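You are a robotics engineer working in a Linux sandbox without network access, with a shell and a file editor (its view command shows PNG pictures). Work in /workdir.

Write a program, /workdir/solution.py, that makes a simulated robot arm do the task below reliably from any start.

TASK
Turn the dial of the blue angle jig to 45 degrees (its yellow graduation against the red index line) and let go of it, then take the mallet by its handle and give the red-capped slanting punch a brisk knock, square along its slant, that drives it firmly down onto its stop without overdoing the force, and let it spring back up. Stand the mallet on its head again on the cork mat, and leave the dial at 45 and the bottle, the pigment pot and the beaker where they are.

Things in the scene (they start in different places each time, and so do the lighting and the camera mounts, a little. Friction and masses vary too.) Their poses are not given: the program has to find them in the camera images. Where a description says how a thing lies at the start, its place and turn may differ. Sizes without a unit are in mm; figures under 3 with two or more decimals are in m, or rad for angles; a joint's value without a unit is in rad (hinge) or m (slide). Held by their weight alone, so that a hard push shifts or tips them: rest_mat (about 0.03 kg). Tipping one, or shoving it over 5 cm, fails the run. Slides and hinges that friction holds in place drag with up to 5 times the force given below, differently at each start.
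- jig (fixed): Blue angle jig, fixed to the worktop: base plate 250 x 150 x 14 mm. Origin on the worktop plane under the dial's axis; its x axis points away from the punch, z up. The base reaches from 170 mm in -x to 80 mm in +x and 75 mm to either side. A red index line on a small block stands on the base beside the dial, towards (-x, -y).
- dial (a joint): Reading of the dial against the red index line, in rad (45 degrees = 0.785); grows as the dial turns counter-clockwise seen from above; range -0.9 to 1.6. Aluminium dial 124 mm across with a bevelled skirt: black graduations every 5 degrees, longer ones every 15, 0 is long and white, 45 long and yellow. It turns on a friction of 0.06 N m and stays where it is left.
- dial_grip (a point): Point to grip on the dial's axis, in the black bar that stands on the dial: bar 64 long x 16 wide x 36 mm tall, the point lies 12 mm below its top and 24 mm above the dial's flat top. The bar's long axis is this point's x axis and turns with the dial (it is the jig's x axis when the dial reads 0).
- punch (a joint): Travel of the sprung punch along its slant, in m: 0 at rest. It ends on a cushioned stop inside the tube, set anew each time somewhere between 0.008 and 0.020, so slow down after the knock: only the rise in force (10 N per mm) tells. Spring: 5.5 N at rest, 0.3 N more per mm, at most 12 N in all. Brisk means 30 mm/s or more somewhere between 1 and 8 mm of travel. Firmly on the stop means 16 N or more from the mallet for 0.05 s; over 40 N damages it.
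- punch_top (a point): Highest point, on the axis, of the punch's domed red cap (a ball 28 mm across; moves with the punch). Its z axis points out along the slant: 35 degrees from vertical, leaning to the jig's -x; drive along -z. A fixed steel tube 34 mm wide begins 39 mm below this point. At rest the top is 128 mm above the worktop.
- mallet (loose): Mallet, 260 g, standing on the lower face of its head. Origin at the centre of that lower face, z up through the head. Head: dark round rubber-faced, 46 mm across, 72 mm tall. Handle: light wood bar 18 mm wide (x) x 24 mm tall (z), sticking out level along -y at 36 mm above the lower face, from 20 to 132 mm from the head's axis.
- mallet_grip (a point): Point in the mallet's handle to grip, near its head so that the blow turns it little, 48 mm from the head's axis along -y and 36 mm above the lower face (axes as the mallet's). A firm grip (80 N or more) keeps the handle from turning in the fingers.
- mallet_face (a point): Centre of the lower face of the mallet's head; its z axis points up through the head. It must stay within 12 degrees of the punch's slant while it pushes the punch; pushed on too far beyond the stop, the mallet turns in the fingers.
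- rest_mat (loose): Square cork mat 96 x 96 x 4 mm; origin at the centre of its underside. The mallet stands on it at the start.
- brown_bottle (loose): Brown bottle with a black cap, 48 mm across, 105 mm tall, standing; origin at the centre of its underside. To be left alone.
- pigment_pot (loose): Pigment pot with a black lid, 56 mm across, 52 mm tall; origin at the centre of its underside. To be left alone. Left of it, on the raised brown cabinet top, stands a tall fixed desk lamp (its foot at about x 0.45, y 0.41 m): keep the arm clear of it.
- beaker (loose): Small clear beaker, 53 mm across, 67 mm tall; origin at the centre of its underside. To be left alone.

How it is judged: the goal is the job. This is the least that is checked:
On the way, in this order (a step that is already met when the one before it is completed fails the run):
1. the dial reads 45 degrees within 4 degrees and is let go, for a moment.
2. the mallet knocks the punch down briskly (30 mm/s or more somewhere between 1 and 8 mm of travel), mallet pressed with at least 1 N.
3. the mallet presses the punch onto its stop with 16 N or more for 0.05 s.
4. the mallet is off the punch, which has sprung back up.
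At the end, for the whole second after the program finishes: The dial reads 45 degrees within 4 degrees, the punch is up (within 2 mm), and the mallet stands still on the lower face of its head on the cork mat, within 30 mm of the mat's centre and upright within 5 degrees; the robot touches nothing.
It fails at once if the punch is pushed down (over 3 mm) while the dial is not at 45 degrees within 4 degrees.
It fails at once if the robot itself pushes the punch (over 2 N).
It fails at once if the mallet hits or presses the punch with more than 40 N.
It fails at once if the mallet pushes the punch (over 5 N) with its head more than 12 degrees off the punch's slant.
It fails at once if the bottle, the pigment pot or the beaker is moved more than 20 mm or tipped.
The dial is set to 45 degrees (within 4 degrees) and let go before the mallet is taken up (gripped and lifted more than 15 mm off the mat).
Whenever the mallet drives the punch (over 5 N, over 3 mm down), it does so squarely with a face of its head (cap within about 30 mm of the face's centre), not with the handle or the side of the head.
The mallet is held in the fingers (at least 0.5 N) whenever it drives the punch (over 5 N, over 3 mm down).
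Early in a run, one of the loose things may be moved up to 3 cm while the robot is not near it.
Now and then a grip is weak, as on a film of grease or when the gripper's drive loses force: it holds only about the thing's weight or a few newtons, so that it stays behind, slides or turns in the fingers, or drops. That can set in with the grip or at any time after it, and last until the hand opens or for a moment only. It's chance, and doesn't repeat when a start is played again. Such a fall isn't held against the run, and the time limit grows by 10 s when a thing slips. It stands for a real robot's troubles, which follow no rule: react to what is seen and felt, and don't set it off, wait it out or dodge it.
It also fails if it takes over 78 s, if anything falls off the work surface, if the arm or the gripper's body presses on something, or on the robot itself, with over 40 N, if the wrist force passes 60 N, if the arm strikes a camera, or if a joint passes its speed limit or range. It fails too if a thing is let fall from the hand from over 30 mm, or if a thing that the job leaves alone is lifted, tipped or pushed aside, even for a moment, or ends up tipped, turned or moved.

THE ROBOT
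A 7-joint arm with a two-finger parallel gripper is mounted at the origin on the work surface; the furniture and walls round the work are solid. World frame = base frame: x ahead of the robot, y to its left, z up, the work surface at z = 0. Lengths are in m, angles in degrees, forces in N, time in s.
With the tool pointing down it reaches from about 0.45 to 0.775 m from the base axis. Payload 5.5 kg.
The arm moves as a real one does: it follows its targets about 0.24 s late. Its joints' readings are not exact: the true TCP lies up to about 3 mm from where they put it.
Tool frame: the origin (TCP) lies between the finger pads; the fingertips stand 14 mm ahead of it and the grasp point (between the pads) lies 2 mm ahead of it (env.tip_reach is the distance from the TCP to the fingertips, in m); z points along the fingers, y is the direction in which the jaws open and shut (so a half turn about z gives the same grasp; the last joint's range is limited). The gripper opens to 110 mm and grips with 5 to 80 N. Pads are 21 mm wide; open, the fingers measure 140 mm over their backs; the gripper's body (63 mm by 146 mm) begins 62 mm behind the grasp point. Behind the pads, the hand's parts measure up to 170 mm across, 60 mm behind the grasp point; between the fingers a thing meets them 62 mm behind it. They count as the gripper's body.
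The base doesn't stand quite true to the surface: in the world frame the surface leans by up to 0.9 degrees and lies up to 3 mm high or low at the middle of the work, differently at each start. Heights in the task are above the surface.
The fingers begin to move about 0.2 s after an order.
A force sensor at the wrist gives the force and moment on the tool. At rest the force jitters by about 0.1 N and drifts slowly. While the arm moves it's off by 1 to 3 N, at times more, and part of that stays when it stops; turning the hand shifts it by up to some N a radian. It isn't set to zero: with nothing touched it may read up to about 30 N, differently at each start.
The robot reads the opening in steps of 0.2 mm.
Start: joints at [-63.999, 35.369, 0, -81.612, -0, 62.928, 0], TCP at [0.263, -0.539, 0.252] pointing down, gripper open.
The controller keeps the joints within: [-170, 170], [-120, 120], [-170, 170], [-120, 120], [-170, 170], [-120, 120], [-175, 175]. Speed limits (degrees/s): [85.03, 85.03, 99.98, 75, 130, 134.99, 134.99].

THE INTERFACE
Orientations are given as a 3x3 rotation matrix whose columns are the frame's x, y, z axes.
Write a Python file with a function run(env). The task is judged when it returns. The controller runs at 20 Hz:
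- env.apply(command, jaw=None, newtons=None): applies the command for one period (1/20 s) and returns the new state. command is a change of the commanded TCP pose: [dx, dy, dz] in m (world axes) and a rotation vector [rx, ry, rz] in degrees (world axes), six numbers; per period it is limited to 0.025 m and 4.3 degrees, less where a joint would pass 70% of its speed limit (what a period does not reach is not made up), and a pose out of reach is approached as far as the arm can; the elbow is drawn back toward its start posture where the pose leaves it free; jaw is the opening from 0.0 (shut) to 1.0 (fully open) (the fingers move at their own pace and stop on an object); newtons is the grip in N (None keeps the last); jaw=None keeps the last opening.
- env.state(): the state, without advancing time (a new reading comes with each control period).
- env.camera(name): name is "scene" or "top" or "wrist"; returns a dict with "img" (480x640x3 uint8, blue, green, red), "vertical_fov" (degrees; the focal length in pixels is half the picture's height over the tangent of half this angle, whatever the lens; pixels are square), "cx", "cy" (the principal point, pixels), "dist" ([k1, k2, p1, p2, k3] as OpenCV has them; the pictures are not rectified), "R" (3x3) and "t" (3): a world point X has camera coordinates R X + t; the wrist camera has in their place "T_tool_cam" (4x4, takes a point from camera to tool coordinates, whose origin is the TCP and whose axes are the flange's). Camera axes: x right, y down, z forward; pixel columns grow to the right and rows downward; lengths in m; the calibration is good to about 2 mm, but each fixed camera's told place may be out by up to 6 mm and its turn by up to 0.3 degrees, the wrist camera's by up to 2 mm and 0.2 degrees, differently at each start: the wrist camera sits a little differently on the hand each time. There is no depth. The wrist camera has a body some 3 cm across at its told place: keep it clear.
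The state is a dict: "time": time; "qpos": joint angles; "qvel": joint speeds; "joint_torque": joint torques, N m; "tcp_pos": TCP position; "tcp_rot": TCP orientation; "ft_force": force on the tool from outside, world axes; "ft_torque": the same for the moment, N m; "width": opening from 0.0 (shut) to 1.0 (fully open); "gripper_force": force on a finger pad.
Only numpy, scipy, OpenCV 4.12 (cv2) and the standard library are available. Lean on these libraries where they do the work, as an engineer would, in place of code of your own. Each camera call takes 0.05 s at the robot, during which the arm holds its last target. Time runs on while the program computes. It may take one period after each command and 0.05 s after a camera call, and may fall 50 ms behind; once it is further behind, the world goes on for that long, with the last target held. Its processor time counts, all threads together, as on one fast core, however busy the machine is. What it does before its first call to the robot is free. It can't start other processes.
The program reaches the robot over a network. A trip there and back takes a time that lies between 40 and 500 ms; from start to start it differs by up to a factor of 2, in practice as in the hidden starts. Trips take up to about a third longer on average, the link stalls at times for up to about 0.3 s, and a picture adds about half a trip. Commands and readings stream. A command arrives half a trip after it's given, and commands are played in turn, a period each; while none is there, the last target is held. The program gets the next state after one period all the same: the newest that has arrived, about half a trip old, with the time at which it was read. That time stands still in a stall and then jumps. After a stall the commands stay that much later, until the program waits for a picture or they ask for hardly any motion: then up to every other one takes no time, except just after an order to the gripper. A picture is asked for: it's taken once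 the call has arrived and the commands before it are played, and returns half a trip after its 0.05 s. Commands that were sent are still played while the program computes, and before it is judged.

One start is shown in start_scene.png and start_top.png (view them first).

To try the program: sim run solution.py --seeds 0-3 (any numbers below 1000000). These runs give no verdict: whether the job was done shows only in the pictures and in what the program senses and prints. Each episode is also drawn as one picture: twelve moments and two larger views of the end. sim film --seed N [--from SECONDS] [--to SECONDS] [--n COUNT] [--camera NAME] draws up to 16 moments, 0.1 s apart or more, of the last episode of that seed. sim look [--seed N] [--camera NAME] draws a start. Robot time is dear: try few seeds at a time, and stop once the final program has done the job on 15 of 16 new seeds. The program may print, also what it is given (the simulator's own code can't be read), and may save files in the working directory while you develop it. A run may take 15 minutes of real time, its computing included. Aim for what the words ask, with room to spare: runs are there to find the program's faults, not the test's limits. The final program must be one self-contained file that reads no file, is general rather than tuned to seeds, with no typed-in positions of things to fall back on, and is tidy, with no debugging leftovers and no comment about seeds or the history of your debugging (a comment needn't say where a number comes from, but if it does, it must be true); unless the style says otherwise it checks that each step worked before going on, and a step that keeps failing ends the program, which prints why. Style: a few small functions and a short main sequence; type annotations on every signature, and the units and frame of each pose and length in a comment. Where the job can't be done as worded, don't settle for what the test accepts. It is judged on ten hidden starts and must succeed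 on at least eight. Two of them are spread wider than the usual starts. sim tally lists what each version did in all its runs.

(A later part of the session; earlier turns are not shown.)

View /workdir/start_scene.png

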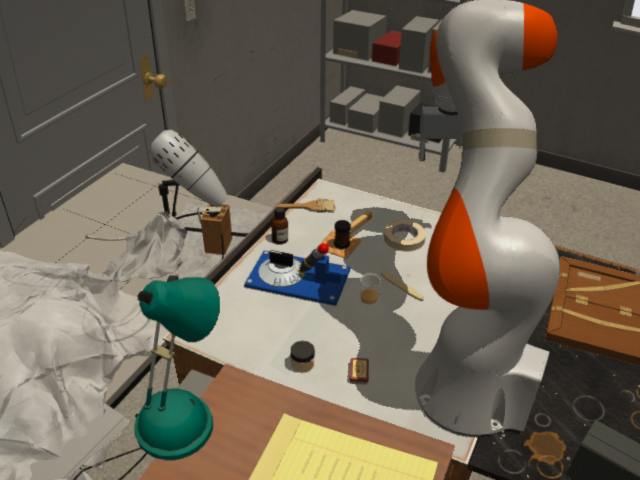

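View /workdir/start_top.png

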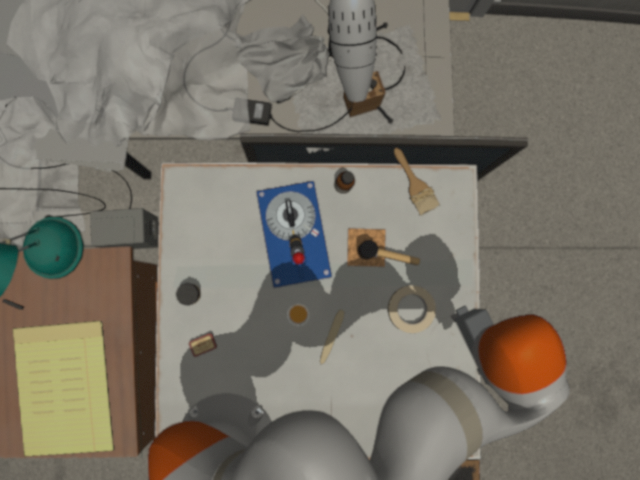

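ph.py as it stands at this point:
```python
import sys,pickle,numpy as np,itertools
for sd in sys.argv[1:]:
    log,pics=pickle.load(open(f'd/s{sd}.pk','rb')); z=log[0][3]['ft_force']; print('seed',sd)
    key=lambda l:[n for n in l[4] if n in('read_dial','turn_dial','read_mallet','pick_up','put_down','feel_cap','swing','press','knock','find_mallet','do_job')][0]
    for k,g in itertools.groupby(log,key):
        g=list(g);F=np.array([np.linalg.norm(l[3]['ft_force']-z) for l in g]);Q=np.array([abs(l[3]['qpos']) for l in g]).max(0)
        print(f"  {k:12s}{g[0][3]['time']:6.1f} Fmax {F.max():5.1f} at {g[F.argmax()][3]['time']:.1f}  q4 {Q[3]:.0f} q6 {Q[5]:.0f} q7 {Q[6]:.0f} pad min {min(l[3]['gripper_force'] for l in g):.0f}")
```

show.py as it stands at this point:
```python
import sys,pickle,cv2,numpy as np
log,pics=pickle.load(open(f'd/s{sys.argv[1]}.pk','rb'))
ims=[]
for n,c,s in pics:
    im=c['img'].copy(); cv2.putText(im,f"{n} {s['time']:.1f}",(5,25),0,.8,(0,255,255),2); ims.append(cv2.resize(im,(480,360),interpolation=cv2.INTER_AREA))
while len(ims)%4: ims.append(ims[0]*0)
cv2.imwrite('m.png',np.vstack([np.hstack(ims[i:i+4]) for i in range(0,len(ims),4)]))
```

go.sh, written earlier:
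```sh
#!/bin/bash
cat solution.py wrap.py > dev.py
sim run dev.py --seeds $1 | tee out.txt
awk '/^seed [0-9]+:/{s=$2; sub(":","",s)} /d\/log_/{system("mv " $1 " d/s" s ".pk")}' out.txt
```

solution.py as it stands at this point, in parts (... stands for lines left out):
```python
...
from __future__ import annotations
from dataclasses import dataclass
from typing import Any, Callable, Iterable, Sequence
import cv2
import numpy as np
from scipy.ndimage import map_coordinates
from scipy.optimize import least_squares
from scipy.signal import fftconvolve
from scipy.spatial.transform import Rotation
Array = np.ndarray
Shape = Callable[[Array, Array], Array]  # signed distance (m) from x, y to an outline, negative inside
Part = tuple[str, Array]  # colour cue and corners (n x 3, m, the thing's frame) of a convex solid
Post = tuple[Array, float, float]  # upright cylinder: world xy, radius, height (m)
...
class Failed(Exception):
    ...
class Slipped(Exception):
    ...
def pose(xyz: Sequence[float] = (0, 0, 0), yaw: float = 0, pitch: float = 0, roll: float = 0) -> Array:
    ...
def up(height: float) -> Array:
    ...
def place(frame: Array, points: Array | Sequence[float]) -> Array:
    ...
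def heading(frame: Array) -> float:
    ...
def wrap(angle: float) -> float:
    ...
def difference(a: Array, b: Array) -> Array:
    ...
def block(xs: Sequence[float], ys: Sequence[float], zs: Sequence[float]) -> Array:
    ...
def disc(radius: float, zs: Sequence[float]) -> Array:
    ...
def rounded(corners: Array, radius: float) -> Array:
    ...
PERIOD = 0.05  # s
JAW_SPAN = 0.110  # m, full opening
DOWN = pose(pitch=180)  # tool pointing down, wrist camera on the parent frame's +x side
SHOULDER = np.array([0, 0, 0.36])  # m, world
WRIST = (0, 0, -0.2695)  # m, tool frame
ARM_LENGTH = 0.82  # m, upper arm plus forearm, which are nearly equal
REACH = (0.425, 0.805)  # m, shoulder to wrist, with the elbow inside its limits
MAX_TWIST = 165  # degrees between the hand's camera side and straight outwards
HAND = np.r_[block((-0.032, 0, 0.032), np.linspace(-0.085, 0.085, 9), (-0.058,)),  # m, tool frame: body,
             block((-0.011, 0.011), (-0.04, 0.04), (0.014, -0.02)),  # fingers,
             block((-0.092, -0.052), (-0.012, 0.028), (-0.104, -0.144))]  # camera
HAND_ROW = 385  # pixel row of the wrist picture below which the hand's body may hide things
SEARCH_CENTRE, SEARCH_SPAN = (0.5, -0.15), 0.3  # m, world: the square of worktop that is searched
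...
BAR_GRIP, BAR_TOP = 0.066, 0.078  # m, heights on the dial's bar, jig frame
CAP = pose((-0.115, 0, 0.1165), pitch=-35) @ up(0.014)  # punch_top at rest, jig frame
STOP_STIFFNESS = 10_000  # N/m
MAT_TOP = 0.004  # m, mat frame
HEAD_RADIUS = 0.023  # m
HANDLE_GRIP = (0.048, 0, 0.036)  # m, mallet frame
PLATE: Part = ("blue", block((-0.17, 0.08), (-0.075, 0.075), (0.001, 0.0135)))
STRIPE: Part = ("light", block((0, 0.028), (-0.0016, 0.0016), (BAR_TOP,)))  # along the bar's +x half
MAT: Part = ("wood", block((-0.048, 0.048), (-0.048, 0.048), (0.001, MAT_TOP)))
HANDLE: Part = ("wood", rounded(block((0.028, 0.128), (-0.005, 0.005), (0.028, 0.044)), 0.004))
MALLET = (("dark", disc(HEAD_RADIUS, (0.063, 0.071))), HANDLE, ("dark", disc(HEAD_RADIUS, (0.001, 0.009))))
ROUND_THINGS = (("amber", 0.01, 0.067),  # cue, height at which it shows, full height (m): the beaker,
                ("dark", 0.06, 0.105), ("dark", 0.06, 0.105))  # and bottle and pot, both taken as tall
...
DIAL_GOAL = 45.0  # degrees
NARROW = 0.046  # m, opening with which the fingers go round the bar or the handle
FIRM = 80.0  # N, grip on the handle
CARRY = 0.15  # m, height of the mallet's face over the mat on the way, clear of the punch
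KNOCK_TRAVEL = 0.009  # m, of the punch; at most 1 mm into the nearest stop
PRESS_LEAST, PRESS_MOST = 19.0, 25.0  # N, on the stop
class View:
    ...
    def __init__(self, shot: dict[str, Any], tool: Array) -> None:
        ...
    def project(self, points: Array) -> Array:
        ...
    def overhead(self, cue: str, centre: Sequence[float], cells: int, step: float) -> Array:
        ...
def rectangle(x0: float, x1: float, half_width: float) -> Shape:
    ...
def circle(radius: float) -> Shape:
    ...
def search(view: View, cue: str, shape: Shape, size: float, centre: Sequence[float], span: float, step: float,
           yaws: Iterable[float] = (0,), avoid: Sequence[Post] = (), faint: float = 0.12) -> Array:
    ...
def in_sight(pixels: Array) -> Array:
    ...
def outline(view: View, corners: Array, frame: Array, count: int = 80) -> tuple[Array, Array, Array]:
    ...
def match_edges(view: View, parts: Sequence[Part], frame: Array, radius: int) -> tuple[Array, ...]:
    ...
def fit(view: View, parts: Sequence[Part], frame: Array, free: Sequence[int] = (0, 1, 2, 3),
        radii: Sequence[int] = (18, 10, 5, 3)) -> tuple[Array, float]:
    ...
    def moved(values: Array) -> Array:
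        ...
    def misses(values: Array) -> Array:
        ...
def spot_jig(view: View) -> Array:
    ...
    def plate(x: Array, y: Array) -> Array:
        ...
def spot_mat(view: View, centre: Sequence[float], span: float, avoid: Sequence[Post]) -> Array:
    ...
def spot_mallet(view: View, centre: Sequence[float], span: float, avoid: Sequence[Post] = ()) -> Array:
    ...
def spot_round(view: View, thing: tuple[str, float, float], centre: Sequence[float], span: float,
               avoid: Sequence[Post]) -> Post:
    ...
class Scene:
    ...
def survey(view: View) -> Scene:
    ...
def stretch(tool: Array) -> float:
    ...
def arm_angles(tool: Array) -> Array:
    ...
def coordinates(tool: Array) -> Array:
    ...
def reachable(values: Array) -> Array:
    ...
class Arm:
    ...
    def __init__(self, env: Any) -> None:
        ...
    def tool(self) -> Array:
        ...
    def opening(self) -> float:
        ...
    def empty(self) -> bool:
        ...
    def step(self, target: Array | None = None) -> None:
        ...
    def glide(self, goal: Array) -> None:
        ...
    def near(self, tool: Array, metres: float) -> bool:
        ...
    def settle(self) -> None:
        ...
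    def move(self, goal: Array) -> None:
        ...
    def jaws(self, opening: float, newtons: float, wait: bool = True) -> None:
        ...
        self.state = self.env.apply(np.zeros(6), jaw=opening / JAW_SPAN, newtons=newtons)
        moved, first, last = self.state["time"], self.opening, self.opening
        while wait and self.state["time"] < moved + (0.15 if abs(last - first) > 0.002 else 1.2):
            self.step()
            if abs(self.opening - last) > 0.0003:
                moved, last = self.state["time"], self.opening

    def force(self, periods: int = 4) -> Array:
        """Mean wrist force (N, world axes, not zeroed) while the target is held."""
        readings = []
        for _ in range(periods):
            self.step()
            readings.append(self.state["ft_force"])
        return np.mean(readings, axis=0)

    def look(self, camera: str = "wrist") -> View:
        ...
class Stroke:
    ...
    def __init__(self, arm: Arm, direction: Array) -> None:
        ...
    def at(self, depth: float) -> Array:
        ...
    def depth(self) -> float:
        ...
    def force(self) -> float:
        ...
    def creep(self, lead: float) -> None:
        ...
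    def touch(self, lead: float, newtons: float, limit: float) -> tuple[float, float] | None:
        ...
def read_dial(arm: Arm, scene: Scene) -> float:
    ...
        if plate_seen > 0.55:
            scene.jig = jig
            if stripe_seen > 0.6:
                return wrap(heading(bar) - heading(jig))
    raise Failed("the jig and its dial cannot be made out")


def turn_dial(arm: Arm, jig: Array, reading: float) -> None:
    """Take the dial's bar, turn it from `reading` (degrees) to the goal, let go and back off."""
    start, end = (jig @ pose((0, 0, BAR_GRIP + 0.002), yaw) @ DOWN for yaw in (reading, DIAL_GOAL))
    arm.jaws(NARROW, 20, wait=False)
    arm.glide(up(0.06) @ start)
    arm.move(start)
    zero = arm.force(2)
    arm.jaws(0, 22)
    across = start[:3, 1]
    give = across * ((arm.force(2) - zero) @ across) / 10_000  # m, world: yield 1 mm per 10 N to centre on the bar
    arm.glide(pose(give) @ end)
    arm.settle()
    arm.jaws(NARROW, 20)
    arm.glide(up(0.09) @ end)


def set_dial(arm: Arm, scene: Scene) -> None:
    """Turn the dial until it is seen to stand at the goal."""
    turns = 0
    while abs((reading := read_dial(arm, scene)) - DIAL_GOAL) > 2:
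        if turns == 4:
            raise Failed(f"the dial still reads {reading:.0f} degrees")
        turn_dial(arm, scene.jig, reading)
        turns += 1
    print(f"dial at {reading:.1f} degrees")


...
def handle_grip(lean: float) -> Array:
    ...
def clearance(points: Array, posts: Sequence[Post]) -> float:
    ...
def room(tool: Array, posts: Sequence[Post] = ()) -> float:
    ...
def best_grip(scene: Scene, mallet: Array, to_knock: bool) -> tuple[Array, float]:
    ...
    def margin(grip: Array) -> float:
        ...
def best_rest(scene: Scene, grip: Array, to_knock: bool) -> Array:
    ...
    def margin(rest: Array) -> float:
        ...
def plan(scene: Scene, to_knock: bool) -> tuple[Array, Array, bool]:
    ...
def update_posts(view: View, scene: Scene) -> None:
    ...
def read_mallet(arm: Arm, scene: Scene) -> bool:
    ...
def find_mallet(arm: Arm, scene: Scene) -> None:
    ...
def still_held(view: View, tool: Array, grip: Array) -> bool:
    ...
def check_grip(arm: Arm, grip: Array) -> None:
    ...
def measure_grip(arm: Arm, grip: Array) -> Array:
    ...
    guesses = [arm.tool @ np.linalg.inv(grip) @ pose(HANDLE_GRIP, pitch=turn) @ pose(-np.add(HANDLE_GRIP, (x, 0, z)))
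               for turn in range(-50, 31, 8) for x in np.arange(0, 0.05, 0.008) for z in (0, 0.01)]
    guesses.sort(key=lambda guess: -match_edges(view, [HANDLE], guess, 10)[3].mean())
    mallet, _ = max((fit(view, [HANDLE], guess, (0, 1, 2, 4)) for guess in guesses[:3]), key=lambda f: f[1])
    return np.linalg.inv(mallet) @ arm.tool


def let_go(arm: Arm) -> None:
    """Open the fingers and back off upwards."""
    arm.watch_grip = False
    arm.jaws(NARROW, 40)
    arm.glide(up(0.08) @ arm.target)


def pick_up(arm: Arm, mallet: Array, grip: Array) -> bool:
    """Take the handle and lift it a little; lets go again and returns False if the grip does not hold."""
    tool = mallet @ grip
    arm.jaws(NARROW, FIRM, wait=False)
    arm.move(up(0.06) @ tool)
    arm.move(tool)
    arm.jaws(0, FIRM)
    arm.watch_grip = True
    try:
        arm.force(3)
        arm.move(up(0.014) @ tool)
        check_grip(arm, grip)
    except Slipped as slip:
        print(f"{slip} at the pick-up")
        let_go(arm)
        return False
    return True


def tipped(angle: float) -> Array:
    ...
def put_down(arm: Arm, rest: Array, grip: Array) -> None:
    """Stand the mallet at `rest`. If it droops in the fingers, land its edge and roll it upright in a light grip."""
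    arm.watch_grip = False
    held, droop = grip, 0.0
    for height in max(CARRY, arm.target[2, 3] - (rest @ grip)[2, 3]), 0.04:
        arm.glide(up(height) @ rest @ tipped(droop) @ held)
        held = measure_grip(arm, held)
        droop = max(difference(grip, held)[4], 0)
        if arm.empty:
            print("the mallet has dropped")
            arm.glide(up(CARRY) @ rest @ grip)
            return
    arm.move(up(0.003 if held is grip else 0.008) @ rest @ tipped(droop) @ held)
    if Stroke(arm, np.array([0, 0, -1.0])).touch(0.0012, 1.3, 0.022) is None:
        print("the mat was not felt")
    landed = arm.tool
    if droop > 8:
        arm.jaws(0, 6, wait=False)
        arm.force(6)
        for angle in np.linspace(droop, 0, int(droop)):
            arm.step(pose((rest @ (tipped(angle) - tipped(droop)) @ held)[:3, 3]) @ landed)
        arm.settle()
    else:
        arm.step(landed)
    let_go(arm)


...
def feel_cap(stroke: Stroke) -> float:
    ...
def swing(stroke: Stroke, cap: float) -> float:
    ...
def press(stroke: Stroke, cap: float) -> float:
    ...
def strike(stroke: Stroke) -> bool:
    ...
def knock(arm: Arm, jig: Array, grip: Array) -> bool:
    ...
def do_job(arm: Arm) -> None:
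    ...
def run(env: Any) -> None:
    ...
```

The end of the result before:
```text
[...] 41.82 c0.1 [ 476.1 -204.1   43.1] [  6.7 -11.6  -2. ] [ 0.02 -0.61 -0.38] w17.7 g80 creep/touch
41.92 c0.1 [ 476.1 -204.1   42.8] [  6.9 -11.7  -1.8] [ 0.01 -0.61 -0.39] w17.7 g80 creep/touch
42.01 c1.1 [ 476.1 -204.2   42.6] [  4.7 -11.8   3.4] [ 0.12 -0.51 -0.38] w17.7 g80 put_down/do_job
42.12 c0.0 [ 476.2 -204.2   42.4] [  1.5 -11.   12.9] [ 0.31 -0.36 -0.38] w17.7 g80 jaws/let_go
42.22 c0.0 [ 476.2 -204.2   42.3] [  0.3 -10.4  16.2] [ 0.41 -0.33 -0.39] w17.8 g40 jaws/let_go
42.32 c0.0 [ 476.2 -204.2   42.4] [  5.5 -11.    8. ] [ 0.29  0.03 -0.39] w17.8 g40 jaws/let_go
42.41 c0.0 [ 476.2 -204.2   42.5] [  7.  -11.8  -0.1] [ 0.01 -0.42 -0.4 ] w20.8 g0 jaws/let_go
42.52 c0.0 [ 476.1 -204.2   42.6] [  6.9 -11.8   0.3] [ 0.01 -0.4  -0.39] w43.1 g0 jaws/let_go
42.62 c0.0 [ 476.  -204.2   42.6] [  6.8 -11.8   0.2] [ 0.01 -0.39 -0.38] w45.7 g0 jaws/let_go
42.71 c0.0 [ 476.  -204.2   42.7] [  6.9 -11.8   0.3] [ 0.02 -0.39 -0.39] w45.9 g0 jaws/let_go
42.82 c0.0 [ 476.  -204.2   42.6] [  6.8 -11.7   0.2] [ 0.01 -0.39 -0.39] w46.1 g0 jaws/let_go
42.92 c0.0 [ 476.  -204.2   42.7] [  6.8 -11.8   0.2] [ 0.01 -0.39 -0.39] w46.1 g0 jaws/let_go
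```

```bash
cd /workdir; python3 - <<'E'
s=open('solution.py').read()
a=s.index("def turn_dial("); b=s.index("def set_dial(")
s=s[:a]+'''def turn_dial(arm: Arm, jig: Array, reading: float) -> None:
    """Take the dial's bar, turn it from `reading` (degrees) to the goal, let go and back off."""
    start = jig @ pose((0, 0, BAR_GRIP + 0.002), reading) @ DOWN
    arm.jaws(NARROW, 20, wait=False)
    arm.glide(up(0.06) @ start)
    arm.move(start)
    for opening in np.arange(0.028, 0.012, -0.003):  # gently: the bar cannot give way
        arm.jaws(opening, 22, wait=False)
    arm.jaws(0, 22)
    for yaw in [*np.linspace(reading, DIAL_GOAL, int(abs(DIAL_GOAL - reading) / 1.7) + 2), *[DIAL_GOAL] * 8]:
        pushed_to = arm.tool[:2, 3]  # m, world: going where the bar pushes the hand keeps the side force low
        arm.step(pose((*pushed_to, start[2, 3]), heading(jig) + yaw) @ DOWN)
    arm.settle()
    let_go(arm)


'''+s[b:]
a=s.index("def let_go("); b=s.index("def pick_up(")
s=s[:a]+s[b:]
s=s.replace("let_go(arm)","arm.let_go()")
s=s.replace('''    def force(self, periods''','''    def let_go(self) -> None:
        """Open the fingers and back off upwards."""
        self.watch_grip = False
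        self.jaws(NARROW, 22)
        self.glide(up(0.09) @ self.target)

    def force(self, periods''')
s=s.replace("touch(0.0012,","touch(0.001,")
open('solution.py','w').write(s)
E
./go.sh 112 "('knock',35,5,9999,False)"; python3 ph.py 112;python3 show.py 112; cp m.png m0.png;  ./go.sh 7 "('knock',35,5,8,True)"; python3 ph.py 7; python3 show.py 7
```

View /workdir/m0.png

View /workdir/m.png

```text
seed 112: ran (59.43 s, 1.82 s of it while the program computed)
  peaks (forces smoothed over 0.04 s; joint_speed as a share of its limit): {'wrist_N': 22.35, 'joint_speed': 0.51}
  printed:
    d/log_19156209738.pk
    dial at 44.9 degrees
    FAULT at 22.45
    the grip gave way
    knocked at 46 mm/s, 23 N on the stop at 10 mm
    done: the mallet stands 0 mm from the mat's centre
seed 112 drawn, picture: /workdir/pics/film_13_112.png
1 run
seed 112
  read_dial      0.6 Fmax   4.8 at 1.7  q4 111 q6 63 q7 26 pad min 0
  turn_dial      4.2 Fmax  15.1 at 9.0  q4 102 q6 50 q7 39 pad min 0
  read_dial     11.0 Fmax   2.7 at 12.0  q4 102 q6 49 q7 22 pad min 0
  read_mallet   12.9 Fmax   4.6 at 14.4  q4 102 q6 56 q7 39 pad min 0
  pick_up       15.5 Fmax   3.7 at 20.0  q4 86 q6 86 q7 40 pad min 0
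  knock         20.8 Fmax   6.0 at 21.1  q4 73 q6 92 q7 37 pad min 5
  put_down      22.6 Fmax   5.4 at 25.8  q4 84 q6 94 q7 38 pad min 0
  read_mallet   31.0 Fmax   3.1 at 31.1  q4 85 q6 88 q7 49 pad min 0
  pick_up       33.4 Fmax   4.2 at 37.3  q4 85 q6 87 q7 49 pad min 0
  knock         38.2 Fmax   5.9 at 38.6  q4 115 q6 93 q7 38 pad min 80
  feel_cap      43.3 Fmax   3.3 at 44.1  q4 113 q6 43 q7 30 pad min 80
  swing         44.7 Fmax   4.6 at 46.0  q4 113 q6 43 q7 28 pad min 80
  press         46.1 Fmax  21.4 at 46.9  q4 112 q6 42 q7 27 pad min 80
  knock         46.9 Fmax  22.3 at 47.0  q4 112 q6 43 q7 26 pad min 80
  put_down      48.0 Fmax   6.2 at 54.5  q4 114 q6 97 q7 35 pad min 0
  read_mallet   55.8 Fmax   2.3 at 56.7  q4 85 q6 88 q7 48 pad min 0
seed 7: ran (66.77 s, 2.42 s of it while the program computed)
  peaks (forces smoothed over 0.04 s; joint_speed as a share of its limit): {'wrist_N': 26.77, 'joint_speed': 0.49}
  printed:
    d/log_19262880436.pk
    dial at 45.3 degrees
    FAULT at 23.0083
    the mallet has moved in the fingers
    knocked at 47 mm/s, 23 N on the stop at 16 mm
    done: the mallet stands 3 mm from the mat's centre
seed 7 drawn, picture: /workdir/pics/film_14_7.png
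1 run
seed 7
  read_dial      0.7 Fmax   5.5 at 1.8  q4 101 q6 63 q7 13 pad min 0
  turn_dial      4.3 Fmax  37.7 at 6.6  q4 87 q6 56 q7 34 pad min 0
  read_dial     11.2 Fmax   3.1 at 11.2  q4 87 q6 56 q7 35 pad min 0
  read_mallet   13.6 Fmax   5.1 at 14.9  q4 90 q6 58 q7 78 pad min 0
  pick_up       17.0 Fmax   5.7 at 19.8  q4 83 q6 58 q7 80 pad min 0
  knock         21.3 Fmax   5.9 at 23.3  q4 115 q6 61 q7 72 pad min 80
  put_down      25.1 Fmax   5.7 at 27.0  q4 116 q6 68 q7 72 pad min 0
  read_mallet   37.6 Fmax   3.6 at 37.9  q4 83 q6 56 q7 90 pad min 0
  pick_up       39.6 Fmax   4.9 at 40.4  q4 83 q6 56 q7 90 pad min 0
  knock         44.0 Fmax   6.3 at 45.6  q4 115 q6 60 q7 73 pad min 80
  feel_cap      48.6 Fmax   3.1 at 49.5  q4 112 q6 29 q7 28 pad min 80
  swing         50.5 Fmax   4.9 at 51.9  q4 112 q6 28 q7 25 pad min 80
  press         52.0 Fmax  21.2 at 54.6  q4 111 q6 26 q7 23 pad min 80
  knock         54.7 Fmax  21.8 at 54.8  q4 112 q6 27 q7 18 pad min 80
  put_down      56.0 Fmax   5.9 at 57.7  q4 114 q6 67 q7 70 pad min 0
  read_mallet   63.1 Fmax   3.6 at 63.7  q4 83 q6 57 q7 88 pad min 0
```

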